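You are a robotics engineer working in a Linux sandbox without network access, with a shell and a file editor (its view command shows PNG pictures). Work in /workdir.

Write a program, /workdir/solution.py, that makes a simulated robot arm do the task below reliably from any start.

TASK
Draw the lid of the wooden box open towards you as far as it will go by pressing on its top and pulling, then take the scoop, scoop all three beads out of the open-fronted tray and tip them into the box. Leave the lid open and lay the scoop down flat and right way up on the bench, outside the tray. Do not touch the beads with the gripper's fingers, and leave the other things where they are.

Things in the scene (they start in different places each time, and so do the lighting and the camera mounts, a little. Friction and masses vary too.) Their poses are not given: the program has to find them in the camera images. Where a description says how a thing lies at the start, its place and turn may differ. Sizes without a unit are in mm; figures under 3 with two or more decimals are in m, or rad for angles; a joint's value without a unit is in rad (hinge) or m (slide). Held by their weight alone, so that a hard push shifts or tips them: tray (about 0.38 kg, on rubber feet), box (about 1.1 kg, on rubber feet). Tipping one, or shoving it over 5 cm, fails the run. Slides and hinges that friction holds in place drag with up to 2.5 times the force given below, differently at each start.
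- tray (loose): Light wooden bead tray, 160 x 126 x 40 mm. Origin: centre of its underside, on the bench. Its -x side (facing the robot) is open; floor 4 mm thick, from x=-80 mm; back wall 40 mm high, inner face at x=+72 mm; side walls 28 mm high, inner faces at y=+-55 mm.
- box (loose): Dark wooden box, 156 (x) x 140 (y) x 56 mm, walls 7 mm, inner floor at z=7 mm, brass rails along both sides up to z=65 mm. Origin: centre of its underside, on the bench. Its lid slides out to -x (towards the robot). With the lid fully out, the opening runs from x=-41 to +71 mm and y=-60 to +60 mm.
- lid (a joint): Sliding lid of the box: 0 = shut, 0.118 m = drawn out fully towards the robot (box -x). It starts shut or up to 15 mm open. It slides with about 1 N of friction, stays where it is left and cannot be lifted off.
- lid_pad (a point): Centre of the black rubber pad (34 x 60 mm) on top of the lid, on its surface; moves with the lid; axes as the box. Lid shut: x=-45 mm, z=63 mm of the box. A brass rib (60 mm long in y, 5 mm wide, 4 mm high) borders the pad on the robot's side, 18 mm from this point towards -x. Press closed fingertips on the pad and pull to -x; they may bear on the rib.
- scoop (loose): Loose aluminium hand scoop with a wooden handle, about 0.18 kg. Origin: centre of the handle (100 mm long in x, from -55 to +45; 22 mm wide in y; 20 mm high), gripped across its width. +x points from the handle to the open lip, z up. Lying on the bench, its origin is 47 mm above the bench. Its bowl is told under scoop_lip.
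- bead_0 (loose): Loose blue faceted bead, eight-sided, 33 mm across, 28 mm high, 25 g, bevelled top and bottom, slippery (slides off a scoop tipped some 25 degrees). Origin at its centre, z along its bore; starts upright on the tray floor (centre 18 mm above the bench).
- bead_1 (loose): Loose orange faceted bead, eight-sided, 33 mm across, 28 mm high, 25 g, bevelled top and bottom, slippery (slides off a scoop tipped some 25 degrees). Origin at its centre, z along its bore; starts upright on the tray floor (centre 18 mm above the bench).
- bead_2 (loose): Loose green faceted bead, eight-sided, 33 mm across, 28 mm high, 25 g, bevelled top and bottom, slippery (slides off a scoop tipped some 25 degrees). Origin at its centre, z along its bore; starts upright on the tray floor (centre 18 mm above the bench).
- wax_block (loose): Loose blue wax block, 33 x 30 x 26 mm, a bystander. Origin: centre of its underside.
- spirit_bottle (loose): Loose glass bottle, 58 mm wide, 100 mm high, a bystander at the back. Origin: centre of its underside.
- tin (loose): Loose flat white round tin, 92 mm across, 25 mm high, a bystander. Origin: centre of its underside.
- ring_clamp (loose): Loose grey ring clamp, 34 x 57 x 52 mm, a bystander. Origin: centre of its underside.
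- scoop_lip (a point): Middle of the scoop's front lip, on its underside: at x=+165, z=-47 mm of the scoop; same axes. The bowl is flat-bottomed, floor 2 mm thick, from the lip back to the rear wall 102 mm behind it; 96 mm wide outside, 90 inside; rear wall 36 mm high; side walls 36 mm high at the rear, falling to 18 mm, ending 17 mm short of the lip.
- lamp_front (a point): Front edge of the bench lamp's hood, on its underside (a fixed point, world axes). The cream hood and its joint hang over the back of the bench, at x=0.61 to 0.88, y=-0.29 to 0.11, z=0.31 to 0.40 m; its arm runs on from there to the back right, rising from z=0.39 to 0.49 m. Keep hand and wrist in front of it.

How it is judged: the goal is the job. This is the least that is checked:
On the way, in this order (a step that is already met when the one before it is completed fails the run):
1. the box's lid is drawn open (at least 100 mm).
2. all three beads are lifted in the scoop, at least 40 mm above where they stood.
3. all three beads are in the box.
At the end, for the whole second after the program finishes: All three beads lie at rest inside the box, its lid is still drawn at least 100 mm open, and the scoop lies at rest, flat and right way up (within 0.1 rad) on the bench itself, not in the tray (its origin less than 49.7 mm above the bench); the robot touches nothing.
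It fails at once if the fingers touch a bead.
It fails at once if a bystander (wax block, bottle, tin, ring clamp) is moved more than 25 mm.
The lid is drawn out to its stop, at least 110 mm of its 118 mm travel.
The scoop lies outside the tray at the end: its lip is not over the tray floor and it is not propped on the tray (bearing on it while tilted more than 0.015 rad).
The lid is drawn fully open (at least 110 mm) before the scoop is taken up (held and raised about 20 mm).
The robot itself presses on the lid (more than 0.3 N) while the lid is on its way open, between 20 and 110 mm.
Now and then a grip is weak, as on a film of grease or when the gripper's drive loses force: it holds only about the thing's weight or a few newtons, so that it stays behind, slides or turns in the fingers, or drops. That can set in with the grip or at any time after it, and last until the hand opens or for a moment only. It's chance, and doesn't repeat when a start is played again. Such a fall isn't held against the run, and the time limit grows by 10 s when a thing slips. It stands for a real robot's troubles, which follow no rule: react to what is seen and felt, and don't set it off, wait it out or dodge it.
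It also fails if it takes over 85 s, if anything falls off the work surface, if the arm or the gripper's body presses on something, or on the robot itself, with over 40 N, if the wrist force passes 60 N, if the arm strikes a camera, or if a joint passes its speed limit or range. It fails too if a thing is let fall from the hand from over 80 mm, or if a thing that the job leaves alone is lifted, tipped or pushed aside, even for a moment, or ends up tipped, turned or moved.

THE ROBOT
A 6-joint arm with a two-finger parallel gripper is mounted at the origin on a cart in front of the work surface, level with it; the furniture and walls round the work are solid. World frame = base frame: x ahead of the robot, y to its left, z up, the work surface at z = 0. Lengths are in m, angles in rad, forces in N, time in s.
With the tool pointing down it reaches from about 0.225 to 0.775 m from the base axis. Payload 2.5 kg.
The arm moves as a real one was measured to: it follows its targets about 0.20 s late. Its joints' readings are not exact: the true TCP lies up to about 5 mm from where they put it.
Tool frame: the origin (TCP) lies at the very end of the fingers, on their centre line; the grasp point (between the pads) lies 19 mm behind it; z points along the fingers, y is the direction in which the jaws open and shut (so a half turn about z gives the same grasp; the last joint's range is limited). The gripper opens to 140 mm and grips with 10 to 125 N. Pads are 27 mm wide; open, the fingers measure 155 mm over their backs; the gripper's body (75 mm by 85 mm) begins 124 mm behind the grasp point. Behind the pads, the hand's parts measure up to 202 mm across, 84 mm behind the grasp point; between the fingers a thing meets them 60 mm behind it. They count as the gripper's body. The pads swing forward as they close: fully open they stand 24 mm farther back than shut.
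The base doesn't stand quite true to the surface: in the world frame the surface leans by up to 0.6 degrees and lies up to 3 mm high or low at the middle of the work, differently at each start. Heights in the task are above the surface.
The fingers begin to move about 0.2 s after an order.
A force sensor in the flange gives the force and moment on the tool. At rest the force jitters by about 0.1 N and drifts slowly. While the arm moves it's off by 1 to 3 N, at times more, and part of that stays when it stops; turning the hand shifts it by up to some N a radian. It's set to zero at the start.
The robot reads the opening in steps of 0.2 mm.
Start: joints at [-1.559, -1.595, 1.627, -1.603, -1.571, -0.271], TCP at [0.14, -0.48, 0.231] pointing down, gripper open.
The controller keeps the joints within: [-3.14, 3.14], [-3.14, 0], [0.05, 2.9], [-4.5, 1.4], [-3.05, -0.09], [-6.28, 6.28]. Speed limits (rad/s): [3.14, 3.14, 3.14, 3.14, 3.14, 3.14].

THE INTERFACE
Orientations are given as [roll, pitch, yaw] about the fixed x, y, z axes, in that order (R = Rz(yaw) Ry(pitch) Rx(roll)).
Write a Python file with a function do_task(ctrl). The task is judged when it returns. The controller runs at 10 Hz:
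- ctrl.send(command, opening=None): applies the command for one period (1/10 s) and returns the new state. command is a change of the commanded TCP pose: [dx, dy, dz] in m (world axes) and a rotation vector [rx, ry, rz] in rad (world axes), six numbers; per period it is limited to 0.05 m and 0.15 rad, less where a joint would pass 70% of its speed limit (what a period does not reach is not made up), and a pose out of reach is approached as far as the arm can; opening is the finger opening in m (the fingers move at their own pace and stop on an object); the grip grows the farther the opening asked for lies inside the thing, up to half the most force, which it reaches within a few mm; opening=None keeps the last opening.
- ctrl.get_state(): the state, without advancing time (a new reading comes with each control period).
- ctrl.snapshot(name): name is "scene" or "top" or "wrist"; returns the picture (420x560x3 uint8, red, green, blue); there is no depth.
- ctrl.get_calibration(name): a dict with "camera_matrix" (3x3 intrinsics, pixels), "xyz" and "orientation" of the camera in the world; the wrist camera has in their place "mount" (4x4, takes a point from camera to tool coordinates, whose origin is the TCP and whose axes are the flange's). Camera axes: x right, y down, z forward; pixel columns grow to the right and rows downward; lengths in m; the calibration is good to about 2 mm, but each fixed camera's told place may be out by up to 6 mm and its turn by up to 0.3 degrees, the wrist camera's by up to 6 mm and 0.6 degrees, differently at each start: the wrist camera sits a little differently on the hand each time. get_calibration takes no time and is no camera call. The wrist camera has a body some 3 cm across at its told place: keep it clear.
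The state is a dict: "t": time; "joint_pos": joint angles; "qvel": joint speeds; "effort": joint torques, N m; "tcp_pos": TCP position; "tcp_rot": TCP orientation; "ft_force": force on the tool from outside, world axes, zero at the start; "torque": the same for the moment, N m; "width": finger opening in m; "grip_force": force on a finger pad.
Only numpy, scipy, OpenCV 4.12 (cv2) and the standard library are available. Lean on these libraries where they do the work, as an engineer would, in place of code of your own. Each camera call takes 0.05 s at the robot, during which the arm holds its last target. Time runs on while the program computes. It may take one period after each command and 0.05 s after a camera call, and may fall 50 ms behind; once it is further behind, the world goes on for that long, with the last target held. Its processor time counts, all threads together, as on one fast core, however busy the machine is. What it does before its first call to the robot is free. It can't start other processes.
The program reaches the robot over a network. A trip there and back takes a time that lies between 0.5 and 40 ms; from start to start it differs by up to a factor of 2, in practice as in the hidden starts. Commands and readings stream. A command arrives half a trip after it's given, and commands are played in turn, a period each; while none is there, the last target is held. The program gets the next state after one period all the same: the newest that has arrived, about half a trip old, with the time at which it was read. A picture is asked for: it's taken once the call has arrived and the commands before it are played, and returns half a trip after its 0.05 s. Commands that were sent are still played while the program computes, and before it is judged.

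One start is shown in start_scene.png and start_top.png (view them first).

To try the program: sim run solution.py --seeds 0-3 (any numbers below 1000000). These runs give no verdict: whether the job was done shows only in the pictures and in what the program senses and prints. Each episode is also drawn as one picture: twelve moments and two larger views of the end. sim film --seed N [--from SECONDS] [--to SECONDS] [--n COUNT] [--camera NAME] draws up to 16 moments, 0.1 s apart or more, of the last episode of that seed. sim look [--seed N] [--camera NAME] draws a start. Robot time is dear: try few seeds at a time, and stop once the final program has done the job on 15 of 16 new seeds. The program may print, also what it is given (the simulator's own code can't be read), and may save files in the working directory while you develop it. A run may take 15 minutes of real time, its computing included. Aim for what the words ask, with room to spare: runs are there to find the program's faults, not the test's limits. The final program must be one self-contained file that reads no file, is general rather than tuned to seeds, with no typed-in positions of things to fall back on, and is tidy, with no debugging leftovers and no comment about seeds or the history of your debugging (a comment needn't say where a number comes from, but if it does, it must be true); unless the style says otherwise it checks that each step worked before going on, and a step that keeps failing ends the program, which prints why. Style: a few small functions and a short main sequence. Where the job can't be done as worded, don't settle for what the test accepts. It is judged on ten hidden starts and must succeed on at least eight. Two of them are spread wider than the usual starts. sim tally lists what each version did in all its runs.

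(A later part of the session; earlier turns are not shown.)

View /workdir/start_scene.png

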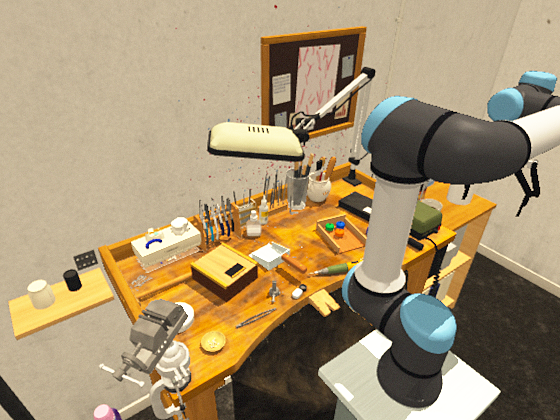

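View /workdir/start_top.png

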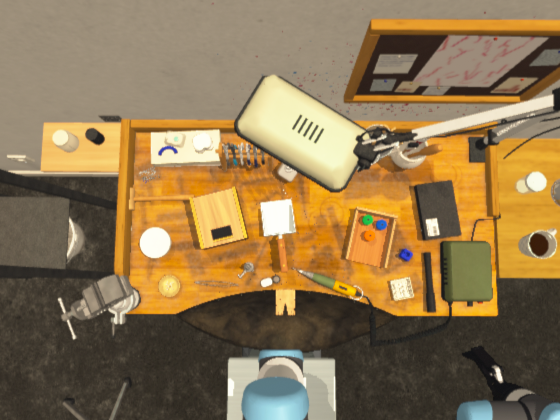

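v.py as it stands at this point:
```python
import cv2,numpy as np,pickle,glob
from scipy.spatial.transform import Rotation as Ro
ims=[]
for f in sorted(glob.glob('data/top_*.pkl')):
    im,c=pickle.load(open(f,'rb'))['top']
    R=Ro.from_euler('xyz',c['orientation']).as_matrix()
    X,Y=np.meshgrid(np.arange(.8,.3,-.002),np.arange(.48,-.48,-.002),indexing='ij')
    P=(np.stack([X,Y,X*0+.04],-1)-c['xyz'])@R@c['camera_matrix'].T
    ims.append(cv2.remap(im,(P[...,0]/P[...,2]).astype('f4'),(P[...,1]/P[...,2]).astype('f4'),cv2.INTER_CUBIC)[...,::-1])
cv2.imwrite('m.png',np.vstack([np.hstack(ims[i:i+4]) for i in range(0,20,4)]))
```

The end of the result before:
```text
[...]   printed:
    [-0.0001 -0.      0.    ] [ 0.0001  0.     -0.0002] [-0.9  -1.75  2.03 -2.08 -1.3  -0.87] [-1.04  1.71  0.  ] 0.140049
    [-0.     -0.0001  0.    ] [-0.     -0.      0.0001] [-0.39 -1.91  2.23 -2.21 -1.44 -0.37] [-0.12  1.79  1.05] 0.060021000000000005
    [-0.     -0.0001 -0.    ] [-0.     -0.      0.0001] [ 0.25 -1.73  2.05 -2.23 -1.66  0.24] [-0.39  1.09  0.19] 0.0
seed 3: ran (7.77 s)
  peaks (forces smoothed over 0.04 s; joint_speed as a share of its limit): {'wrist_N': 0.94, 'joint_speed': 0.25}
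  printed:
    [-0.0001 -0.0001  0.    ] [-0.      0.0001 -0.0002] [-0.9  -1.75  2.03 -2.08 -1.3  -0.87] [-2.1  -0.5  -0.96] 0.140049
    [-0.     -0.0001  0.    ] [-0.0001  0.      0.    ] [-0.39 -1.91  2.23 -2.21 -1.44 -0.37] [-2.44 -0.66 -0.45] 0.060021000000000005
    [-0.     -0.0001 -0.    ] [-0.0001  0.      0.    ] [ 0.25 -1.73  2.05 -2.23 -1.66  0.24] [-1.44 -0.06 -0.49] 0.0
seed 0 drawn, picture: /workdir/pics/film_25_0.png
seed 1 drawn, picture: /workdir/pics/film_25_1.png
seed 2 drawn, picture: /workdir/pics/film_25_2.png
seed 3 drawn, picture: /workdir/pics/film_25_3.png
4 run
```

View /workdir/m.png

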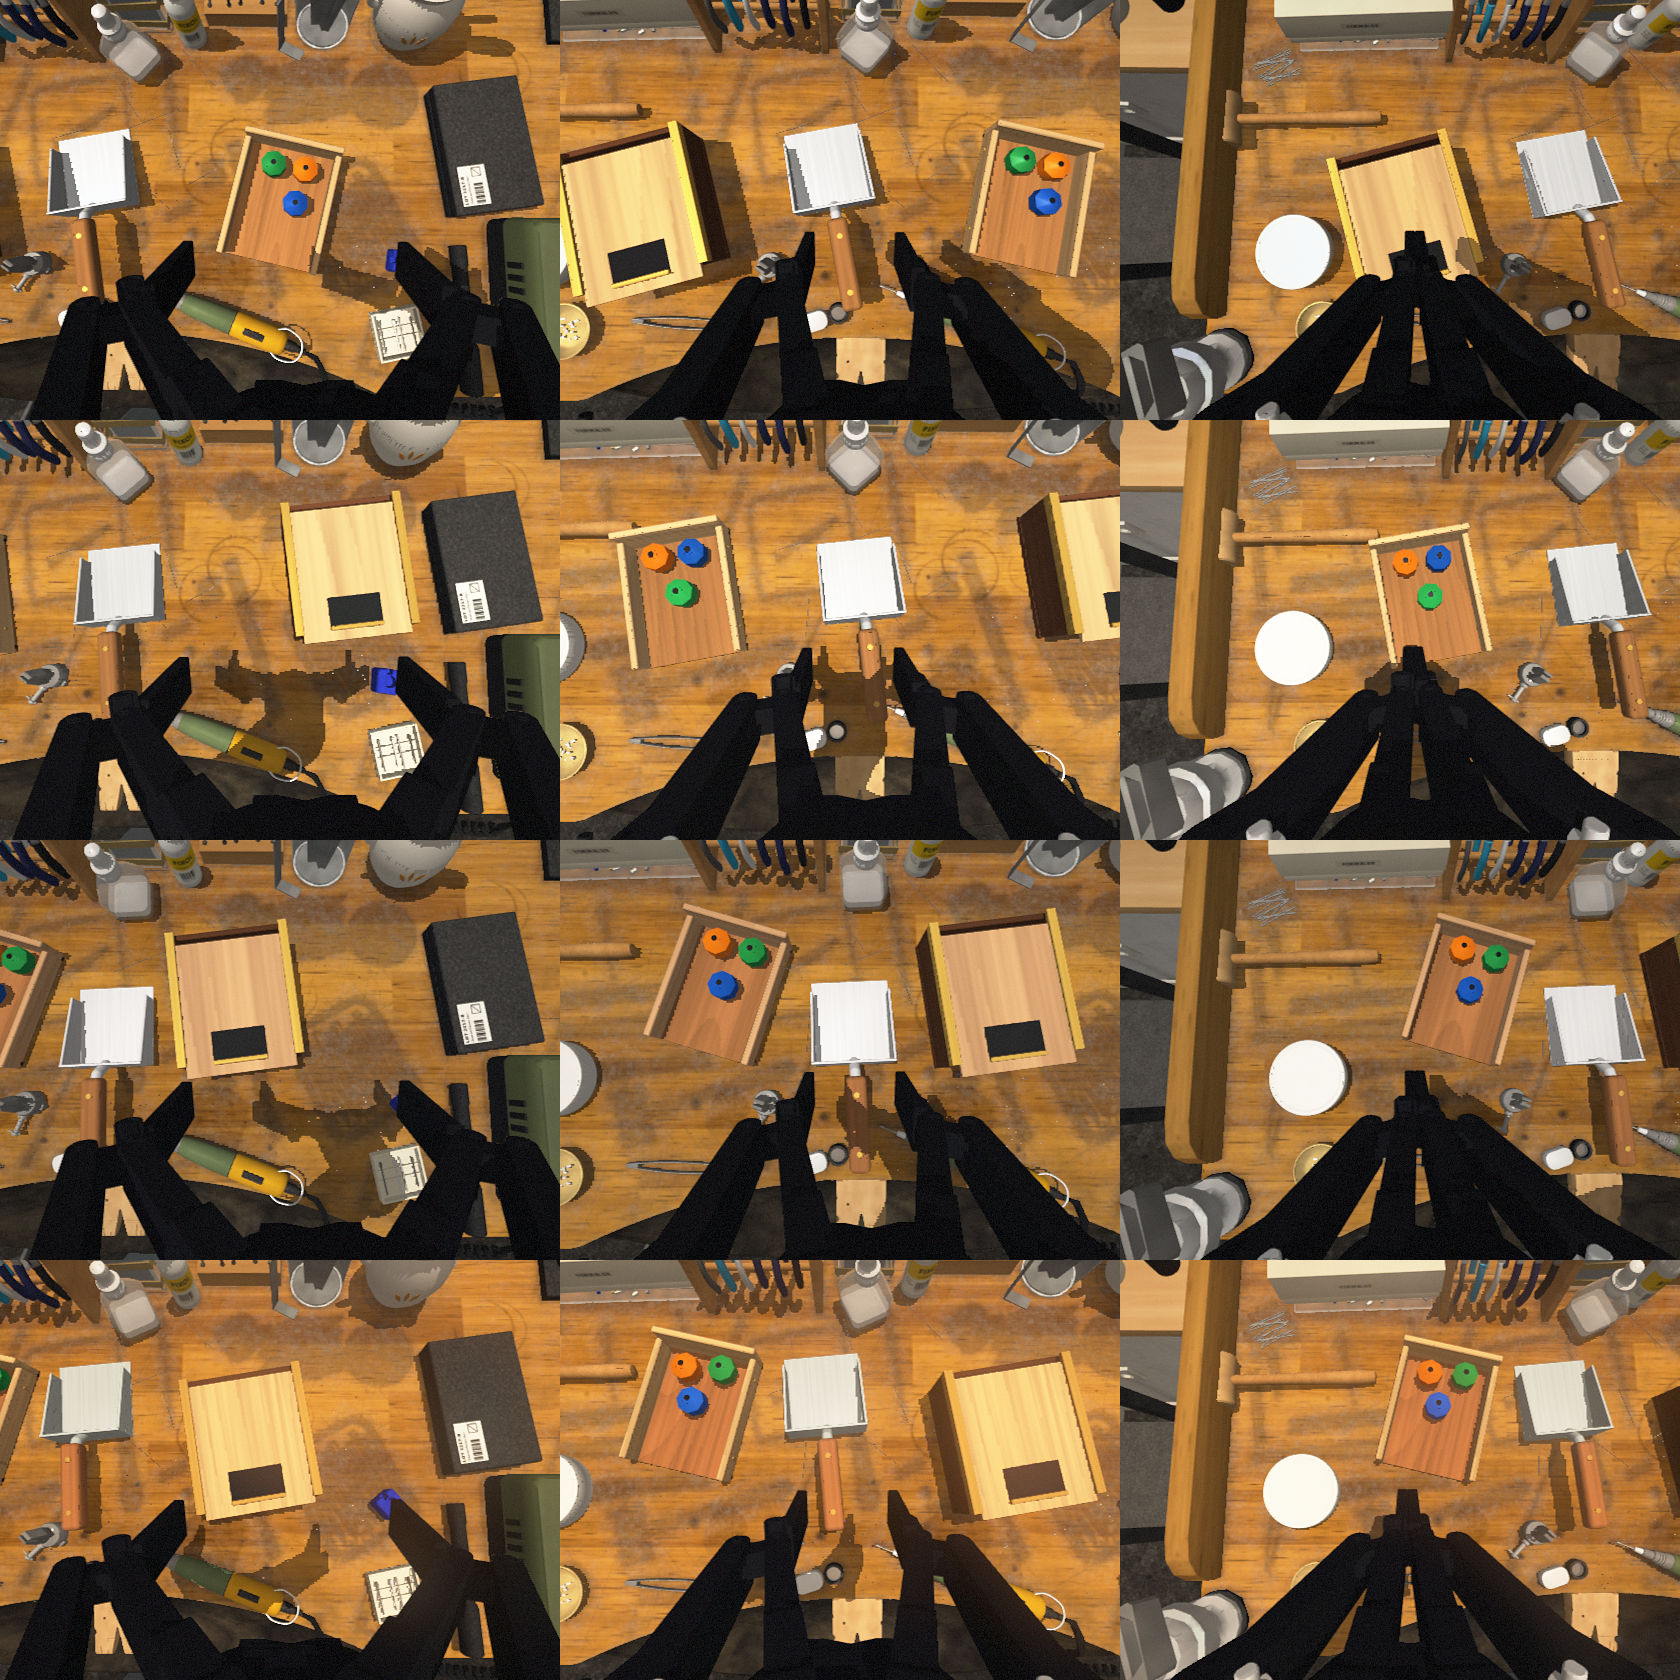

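```bash
cd /workdir; cat > v2.py <<'E'
import cv2,numpy as np,pickle,glob
from scipy.spatial.transform import Rotation as Ro
fs=sorted(glob.glob('data/sw*'))
D=[pickle.load(open(f,'rb')) for f in fs]
def crop(i,j,x,y): return cv2.resize(D[i]['w'][j][0][y:y+190,x:x+190],None,fx=3.3,fy=3.3,interpolation=cv2.INTER_CUBIC)
cv2.imwrite('m.png',np.vstack([np.hstack([crop(1,0,255,55),crop(2,0,140,65),crop(3,0,160,85)]),np.hstack([crop(0,1,200,115),crop(1,1,30,80),crop(0,0,10,115)])])[...,::-1])
E
python3 v2.py
```

View /workdir/m.png

View /workdir/pics/film_25_0.png

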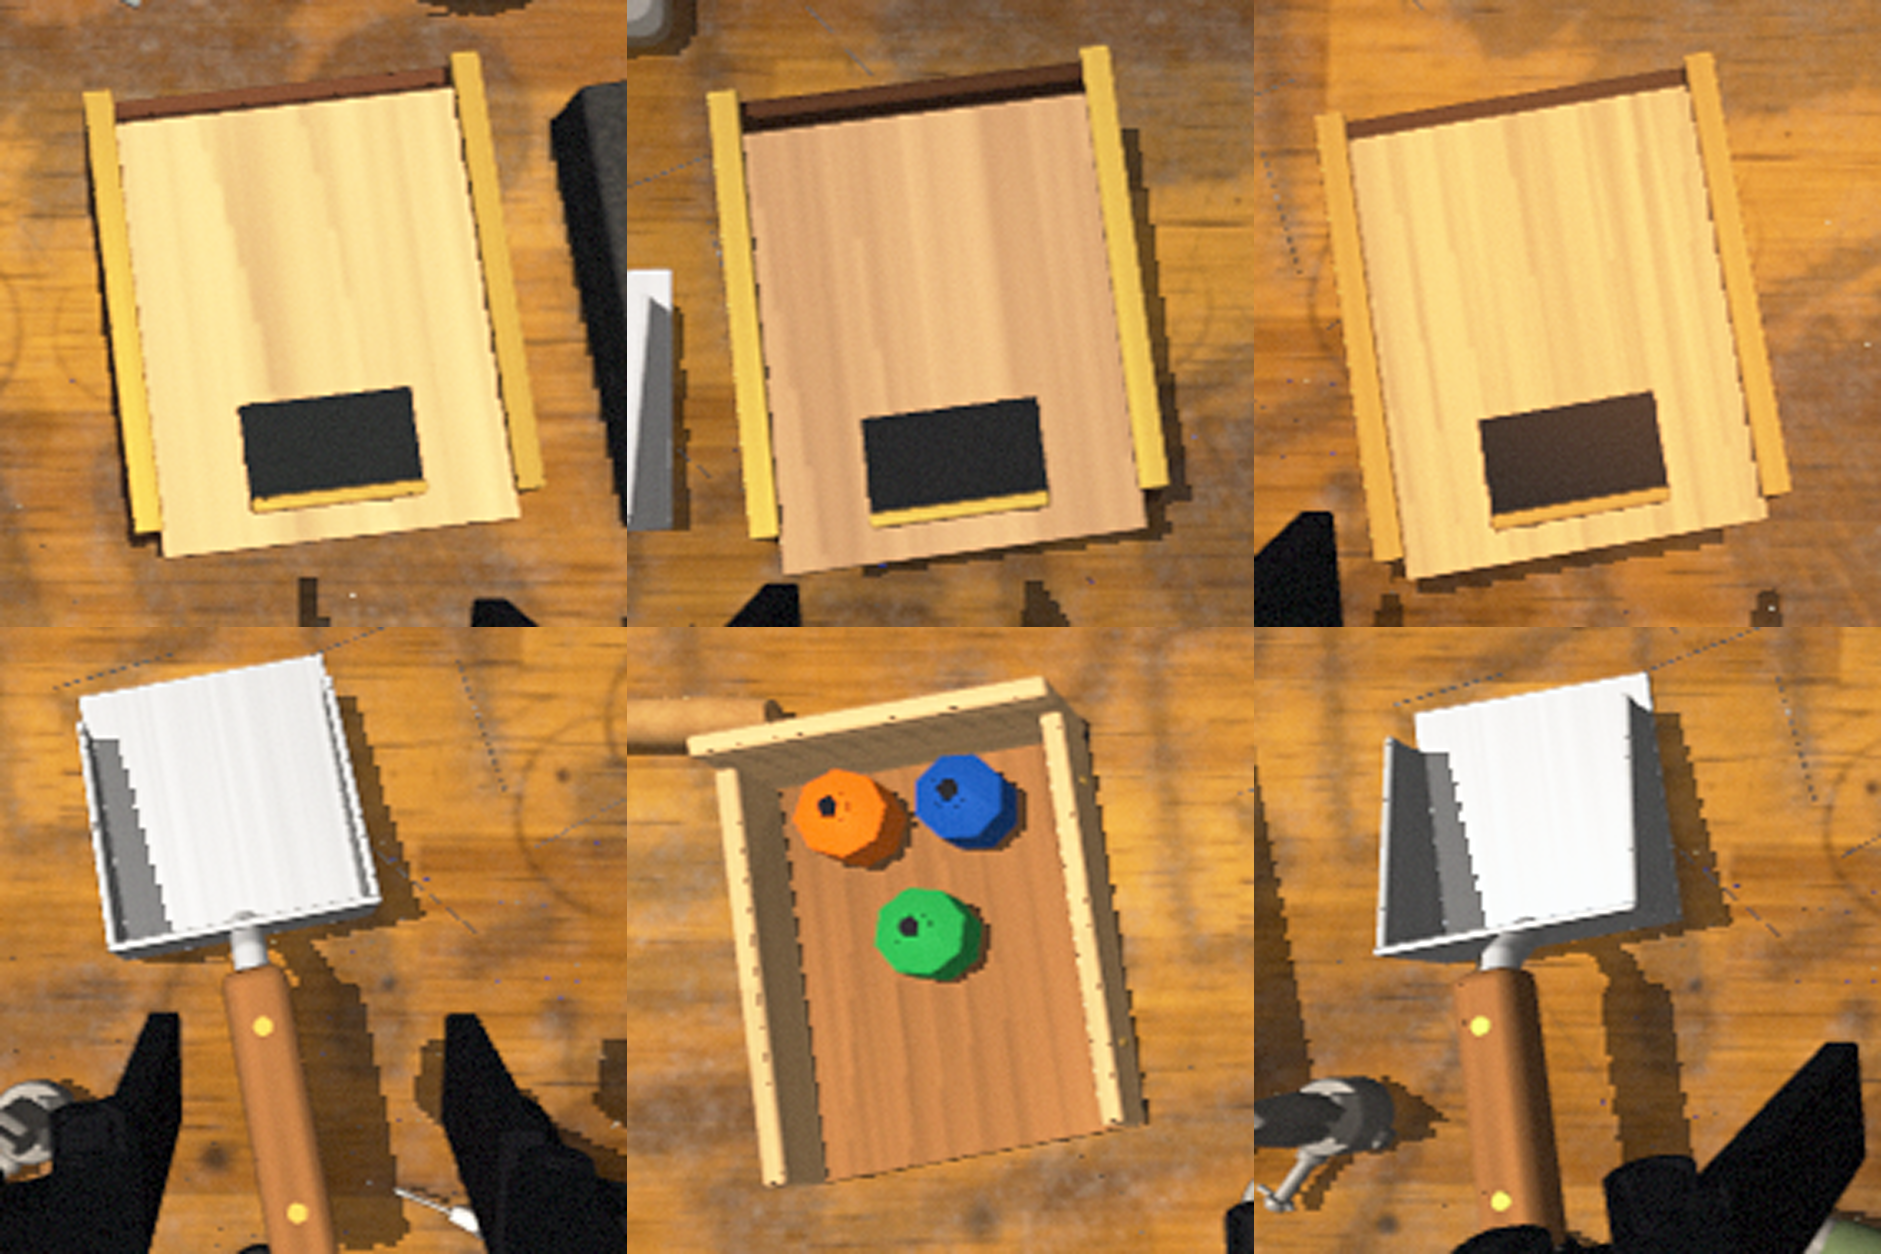

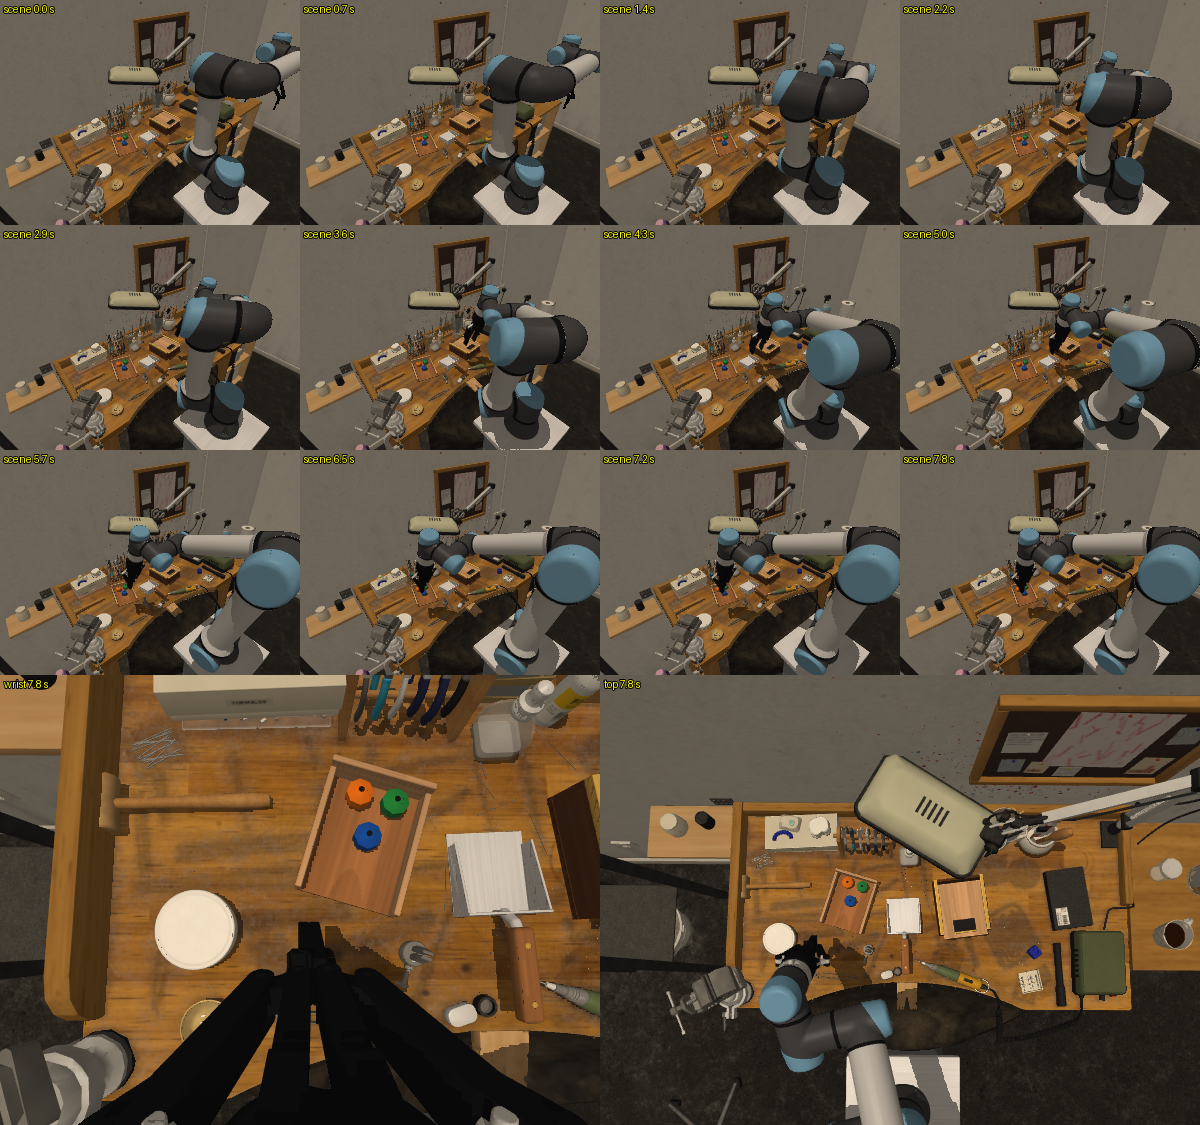

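```bash
cd /workdir; cat > vis.py <<'E'
import cv2
import numpy as np
from scipy.optimize import differential_evolution
from scipy.spatial.transform import Rotation

class Failure(Exception):
    """A step that cannot be completed."""

# ---------------------------------------------------------------- poses (4x4)

def pose(x=0.0, y=0.0, z=0.0, yaw=0.0, pitch=0.0, roll=0.0):
    T = np.eye(4)
    T[:3, :3] = Rotation.from_euler("xyz", [roll, pitch, yaw]).as_matrix()
    T[:3, 3] = x, y, z
    return T

def apply(T, points):
    return np.asarray(points) @ T[:3, :3].T + T[:3, 3]

inv = np.linalg.inv

def edges(*segments, mirrored=()):
    """Sample segments (mm; brighter side on the left, seen from above) into points and normals."""
    flip = np.array([1, -1, 1])
    points, normals = [], []
    for a, b in [*segments, *mirrored, *((b * flip, a * flip) for a, b in mirrored)]:
        run = np.subtract(b, a)
        count = max(2, int(np.linalg.norm(run) / 5))
        left = np.cross([0, 0, 1], run)
        points.append(a + np.outer((np.arange(count) + 0.5) / count, run))
        normals.append(np.tile(left / np.linalg.norm(left), (count, 1)))
    return np.vstack(points) / 1000, np.vstack(normals)

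TRAY = edges(((72, 63, 40), (72, -63, 40)), ((80, -63, 40), (80, 63, 40)),
             mirrored=[((-80, 55, 28), (68, 55, 28)), ((68, 63, 28), (-80, 63, 28))])
LID = edges(((17, 30, 0), (17, -30, 0)), ((-15.5, -30, 4), (-15.5, 30, 4)), ((-33, 62, 0), (-33, -62, 0)), ((121, -62, 0), (121, 62, 0)),
            mirrored=[((-15, 30, 0), (17, 30, 0)), ((110, 72, 2), (-15, 72, 2))])
SCOOP = edges(((165, -48, -46), (165, 48, -46)), ((62, 48, -11), (62, -48, -11)),
              mirrored=[((148, 48, -29), (63, 48, -11)), ((165, 48, -45), (155, 48, -45))])

class View:
    def __init__(self, image, K, camera):
        self.image, self.K, self.camera = image, K, camera

    def pixels(self, points):
        p = apply(inv(self.camera), points) @ self.K.T
        return (p[..., :2] / p[..., 2:]).astype(np.float32)

    def flat(self, frame, x_range, y_range, step):
        x, y = np.meshgrid(np.arange(*x_range, step), np.arange(*y_range, step), indexing="ij")
        points = apply(frame, np.dstack([x, y, 0 * x]))
        return cv2.remap(self.image, self.pixels(points), None, cv2.INTER_LINEAR), points

    def fit(self, model, guess, spread, weights=(0,.5,.5), blur=1.0):
        gray = cv2.GaussianBlur(self.image @ np.float32(weights), (0, 0), blur)
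        points, normals = model
        pixel = np.linalg.norm(guess[:3, 3] - self.camera[:3, 3]) / self.K[0, 0]
        sides = np.vstack([points + normals * pixel*blur, points - normals * pixel*blur])
        def cost(q):
            turn = Rotation.from_euler("ZYX", q[3:].T).as_matrix()
            moved = sides @ turn.transpose(0, 2, 1) + q[:3].T[:, None]
            light, dark = np.hsplit(cv2.remap(gray, self.pixels(apply(guess, moved)), None, cv2.INTER_LINEAR), 2)
            return -np.arcsinh((light - dark) / 15).mean(axis=1)
        best = differential_evolution(cost, [(-s, s) for s in spread], popsize=25, maxiter=40, tol=0.003, rng=0,
                                      polish=False, vectorized=True, updating="deferred", strategy='randtobest1bin',recombination=.9)
        return guess @ pose(*best.x), -best.fun

def blobs(mask, points, area, step):
    mask = cv2.morphologyEx(mask.astype(np.uint8), cv2.MORPH_OPEN, np.ones((5, 5), np.uint8))
    _, _, stats, centres = cv2.connectedComponentsWithStats(mask)
    return [points[int(r), int(c)] for (c, r), n in zip(centres[1:], stats[1:, 4]) if area[0] < n * step**2 < area[1]]

def survey(view):
    out=[]
    for name,model,z,cue,area,off,spread in (
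      ('lid',LID,.063,lambda h,s,v:v<120,(.0011,.003),(0,0,0),.008),
      ('tray',TRAY,.025,lambda h,s,v:(h>50)&(h<85)&(s>90),(.0004,.0015),(-.03,0,-.025),.045),
      ('scoop',SCOOP,.01,lambda h,s,v:(s<50)&(v>140),(.005,.014),(-.114,0,.037),.015)):
        im,pts=view.flat(pose(z=z),(.36,.72),(-.42,.42),.002)
        c=blobs(cue(*cv2.split(cv2.cvtColor(im,cv2.COLOR_RGB2HSV))),pts,area,.002)
        off=np.array(off)
        m=(model[0]+off,model[1])
        fits=[view.fit(m,pose(*p),(spread,spread,0,.7,0,0),blur=.8) for p in c]
        T,s=max(fits,key=lambda f:f[1])
        out.append((name,model,T@pose(*off),sorted([round(float(f[1]),2) for f in fits])[::-1]))
    return out
E
cat > t.py <<'E'
from vis import *
import pickle,glob,time
def draw(im,v,model,T,k=1,o=(0,0)):
    for p in v.pixels(apply(T,model[0])): cv2.circle(im,tuple(np.round(((p-o)+.5)*k-.5).astype(int).tolist()),1,(255,0,255),-1)
def topview(d):
    im,c=d['top']; return View(im,c['camera_matrix'],pose(*c['xyz'],*c['orientation'][::-1]))
if __name__=='__main__':
  ims=[]
  for f in sorted(glob.glob('data/top_*.pkl')):
    v=topview(pickle.load(open(f,'rb'))); t=time.time(); o=survey(v); t=time.time()-t
    im=cv2.resize(v.image[165:295,130:430],None,fx=1.6,fy=1.6)
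    for n,m,T,s in o: draw(im,v,m,T,1.6,(130,165))
    print(round(t,2),[(n,T[:2,3].round(3).tolist(),round(float(np.arctan2(T[1,0],T[0,0])),2),s) for n,m,T,s in o]); ims.append(im)
  cv2.imwrite('m.png',np.vstack([np.hstack(ims[i:i+4]) for i in range(0,20,4)])[...,::-1])
E
python3 t.py
```

View /workdir/m.png

```text
0.25 [('lid', [0.448, 0.227], 0.27, [1.82, 0.13]), ('tray', [0.522, -0.237], 0.08, [1.58]), ('scoop', [0.461, -0.022], -0.2, [2.2, 1.02])]
0.23 [('lid', [0.492, -0.268], 0.11, [1.88, 0.17]), ('tray', [0.538, 0.196], -0.01, [1.69]), ('scoop', [0.428, -0.014], 0.11, [2.03, 1.0])]
0.34 [('lid', [0.482, 0.174], -0.06, [1.96, 0.52, 0.13]), ('tray', [0.515, -0.239], -0.42, [1.83]), ('scoop', [0.458, -0.02], 0.18, [2.18, 1.02])]
0.27 [('lid', [0.478, -0.229], -0.21, [1.92, 0.4]), ('tray', [0.511, 0.202], -0.36, [1.93]), ('scoop', [0.43, -0.065], -0.1, [2.22, 0.9])]
0.36 [('lid', [0.481, 0.251], 0.05, [1.68, 0.15]), ('tray', [0.534, -0.228], -0.32, [1.78]), ('scoop', [0.429, 0.036], 0.17, [2.15, 1.0])]
0.26 [('lid', [0.519, -0.202], -0.06, [2.0, 0.56, 0.16]), ('tray', [0.538, 0.209], 0.22, [1.75]), ('scoop', [0.472, -0.036], 0.19, [2.16, 0.99])]
0.31 [('lid', [0.474, -0.264], -0.14, [2.03, 0.56]), ('tray', [0.572, 0.167], 0.04, [1.93]), ('scoop', [0.446, -0.025], -0.2, [2.24, 1.03])]
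0.25 [('lid', [0.489, 0.176], 0.18, [1.73]), ('tray', [0.528, -0.188], 0.12, [1.9]), ('scoop', [0.457, 0.018], 0.12, [2.07, 0.89])]
0.22 [('lid', [0.479, 0.242], 0.02, [1.91]), ('tray', [0.514, -0.208], -0.25, [1.93]), ('scoop', [0.461, -0.013], -0.22, [2.24, 1.02])]
0.48 [('lid', [0.455, 0.227], 0.27, [2.1, 0.44, 0.4, 0.19, 0.17]), ('tray', [0.529, -0.21], -0.22, [1.88]), ('scoop', [0.457, 0.014], 0.2, [2.17, 1.04])]
0.23 [('lid', [0.564, -0.247], 0.15, [1.89, 0.48]), ('tray', [0.547, 0.207], -0.04, [1.87]), ('scoop', [0.481, -0.046], -0.09, [2.25, 1.03])]
0.28 [('lid', [0.529, -0.304], 0.11, [1.88, 0.49, 0.07]), ('tray', [0.548, 0.2], 0.19, [1.87]), ('scoop', [0.459, -0.028], 0.12, [2.22, 1.02])]
0.19 [('lid', [0.471, -0.248], 0.06, [1.77]), ('tray', [0.537, 0.186], -0.06, [1.58]), ('scoop', [0.455, 0.003], -0.39, [2.21, 0.99])]
0.24 [('lid', [0.51, 0.205], -0.03, [1.98, 0.52]), ('tray', [0.533, -0.193], -0.13, [1.9]), ('scoop', [0.453, 0.0], -0.15, [2.21, 0.96])]
0.27 [('lid', [0.521, -0.294], -0.01, [1.92, 0.13]), ('tray', [0.581, 0.195], 0.11, [1.84]), ('scoop', [0.436, -0.033], -0.24, [2.15, 1.0])]
Traceback (most recent call last):
  File "/workdir/t.py", line 10, in <module>
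    v=topview(pickle.load(open(f,'rb'))); t=time.time(); o=survey(v); t=time.time()-t
                                                           ~~~~~~^^^
  File "/workdir/vis.py", line 84, in survey
    T,s=max(fits,key=lambda f:f[1])
        ~~~^^^^^^^^^^^^^^^^^^^^^^^^
ValueError: max() iterable argument is empty
```

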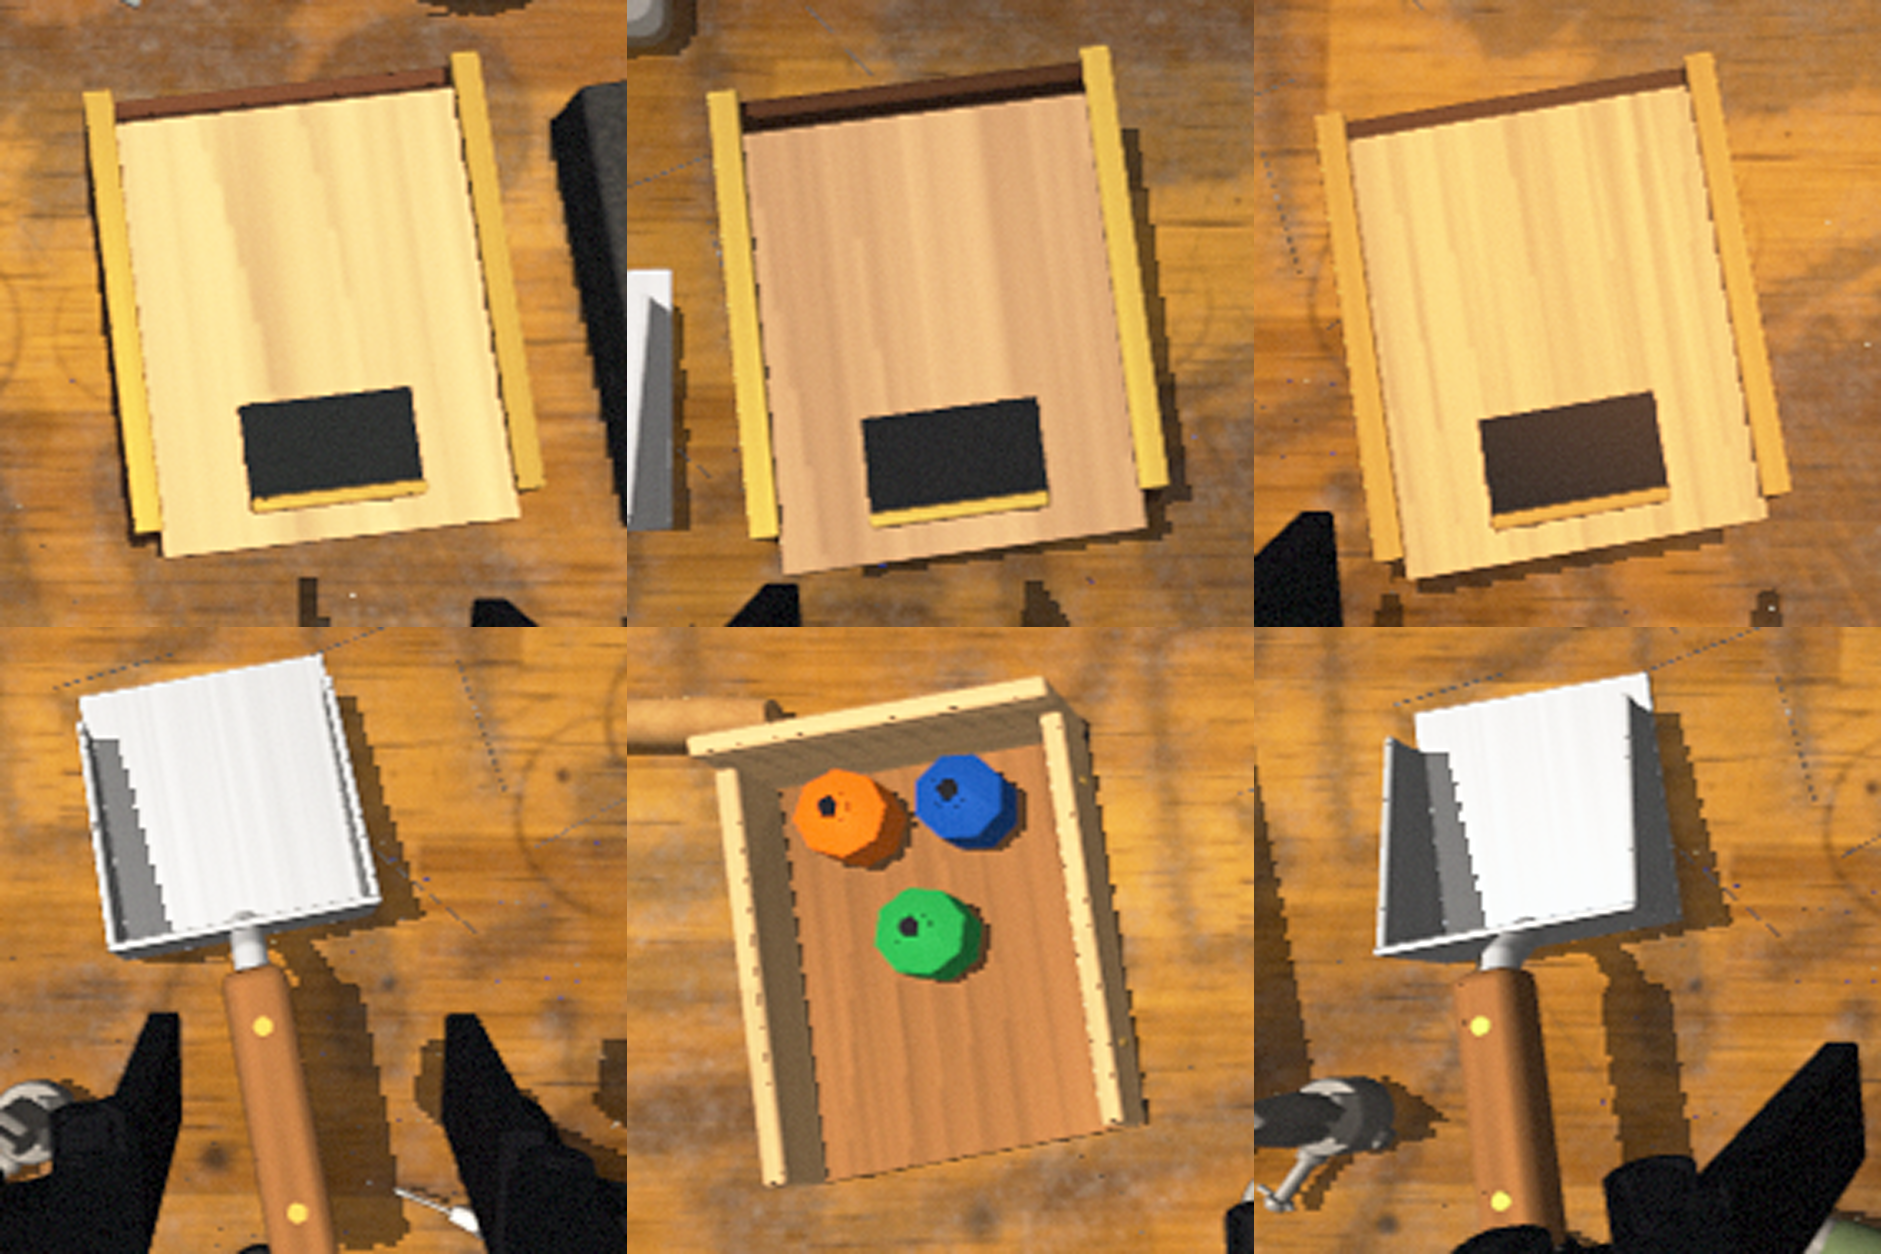

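```bash
cd /workdir; python3 - <<'E'
s=open('vis.py').read()
s=s.replace("lambda h,s,v:v<120","lambda h,s,v:v<0.68*cv2.morphologyEx(v,cv2.MORPH_CLOSE,np.ones((31,31),np.uint8))").replace("(s>90)","(s>60)").replace("(h>50)&(h<85)","(h>42)&(h<88)").replace("(s<50)","(s<65)")
open('vis.py','w').write(s)
E
python3 t.py | tail -8; cp m.png m1.png
cat > t2.py <<'E'
from t import *
ims=[]
for f in sorted(glob.glob('data/sw*.pkl')):
    d=pickle.load(open(f,'rb')); o=survey(topview(d)); row=[]
    for n,m,T,_ in o:
        im,c,s=d['w'][int(np.clip(round(T[1,3]/.23),-1,1))+1]
        v=View(im,c['camera_matrix'],pose(*s['tcp_pos'],*s['tcp_rot'][::-1])@c['mount'])
        t=time.time();w=(0,0,1) if n=='scoop' else (0,.5,.5)
        T1,sc=v.fit(m,T,(.025,.025,.012,.1,0,0),w,2.); T2,sc=v.fit(m,T1,(.003,.003,.008,.03,0,0),w,1.)
        e=inv(T)@T2; print(n,round(time.time()-t,2),e[:3,3].round(4),round(e[1,0],3),round(sc,2))
        cx=np.clip(v.pixels(apply(T2,m[0].mean(0))).astype(int)-95,0,[370,230])
        k=cv2.resize(im[cx[1]:cx[1]+190,cx[0]:cx[0]+190],None,fx=2.5,fy=2.5,interpolation=cv2.INTER_CUBIC); draw(k,v,m,T2,2.5,cx); row.append(k)
    ims.append(np.vstack(row))
cv2.imwrite('m.png',np.hstack(ims)[...,::-1])
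E
python3 t2.py
```

View /workdir/m1.png

View /workdir/m.png

```text
0.48 [('lid', [0.471, -0.248], 0.06, [1.77, 0.42, 0.22, 0.19]), ('tray', [0.537, 0.186], -0.06, [1.58]), ('scoop', [0.455, 0.003], -0.39, [2.21, 0.99])]
0.34 [('lid', [0.51, 0.205], -0.03, [1.98, 0.52, 0.23]), ('tray', [0.533, -0.193], -0.13, [1.9]), ('scoop', [0.453, 0.0], -0.15, [2.21, 0.96])]
0.38 [('lid', [0.521, -0.294], -0.01, [1.92, 0.69, 0.52, 0.14]), ('tray', [0.581, 0.195], 0.11, [1.84]), ('scoop', [0.436, -0.033], -0.24, [2.15, 1.0])]
0.41 [('lid', [0.457, -0.17], -0.23, [1.87, 0.47, 0.22, 0.19]), ('tray', [0.514, 0.195], -0.01, [1.62]), ('scoop', [0.494, 0.051], -0.06, [2.15, 1.02])]
0.22 [('lid', [0.519, -0.168], 0.12, [1.85]), ('tray', [0.59, 0.16], -0.29, [1.74]), ('scoop', [0.436, -0.002], 0.04, [2.18, 1.04])]
0.33 [('lid', [0.502, 0.13], 0.13, [1.74, 0.47, 0.15]), ('tray', [0.518, -0.253], -0.21, [1.66]), ('scoop', [0.478, -0.025], -0.3, [2.2, 0.95])]
0.24 [('lid', [0.478, 0.24], 0.02, [1.97, 0.51]), ('tray', [0.532, -0.231], -0.1, [1.89]), ('scoop', [0.462, 0.037], 0.25, [2.22, 0.89])]
0.63 [('lid', [0.489, -0.185], 0.17, [1.8, 0.3, 0.28, 0.19, 0.18]), ('tray', [0.582, 0.197], -0.23, [1.7]), ('scoop', [0.489, 0.027], 0.1, [2.16, 1.02])]
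lid 0.1 [-0.0057 -0.003  -0.0064] -0.005 1.37
tray 0.11 [-0.0063 -0.0094 -0.0019] -0.004 1.99
scoop 0.11 [-0.0089 -0.0044  0.0064] -0.012 2.47
lid 0.14 [ 0.0003  0.0005 -0.001 ] -0.006 1.73
tray 0.09 [0.0037 0.0054 0.002 ] -0.003 2.02
scoop 0.08 [0.     0.0054 0.0089] -0.009 2.38
lid 0.09 [-0.0066 -0.0024  0.0005] 0.007 1.86
tray 0.14 [-0.0045 -0.0025  0.0038] 0.001 1.72
scoop 0.07 [-0.0073 -0.0035  0.0118] 0.007 2.47
lid 0.15 [ 0.0014 -0.0069 -0.0028] -0.001 1.61
tray 0.13 [ 0.0049 -0.002   0.0013] 0.001 1.76
scoop 0.07 [ 0.0018 -0.0046  0.0065] -0.002 2.24
```

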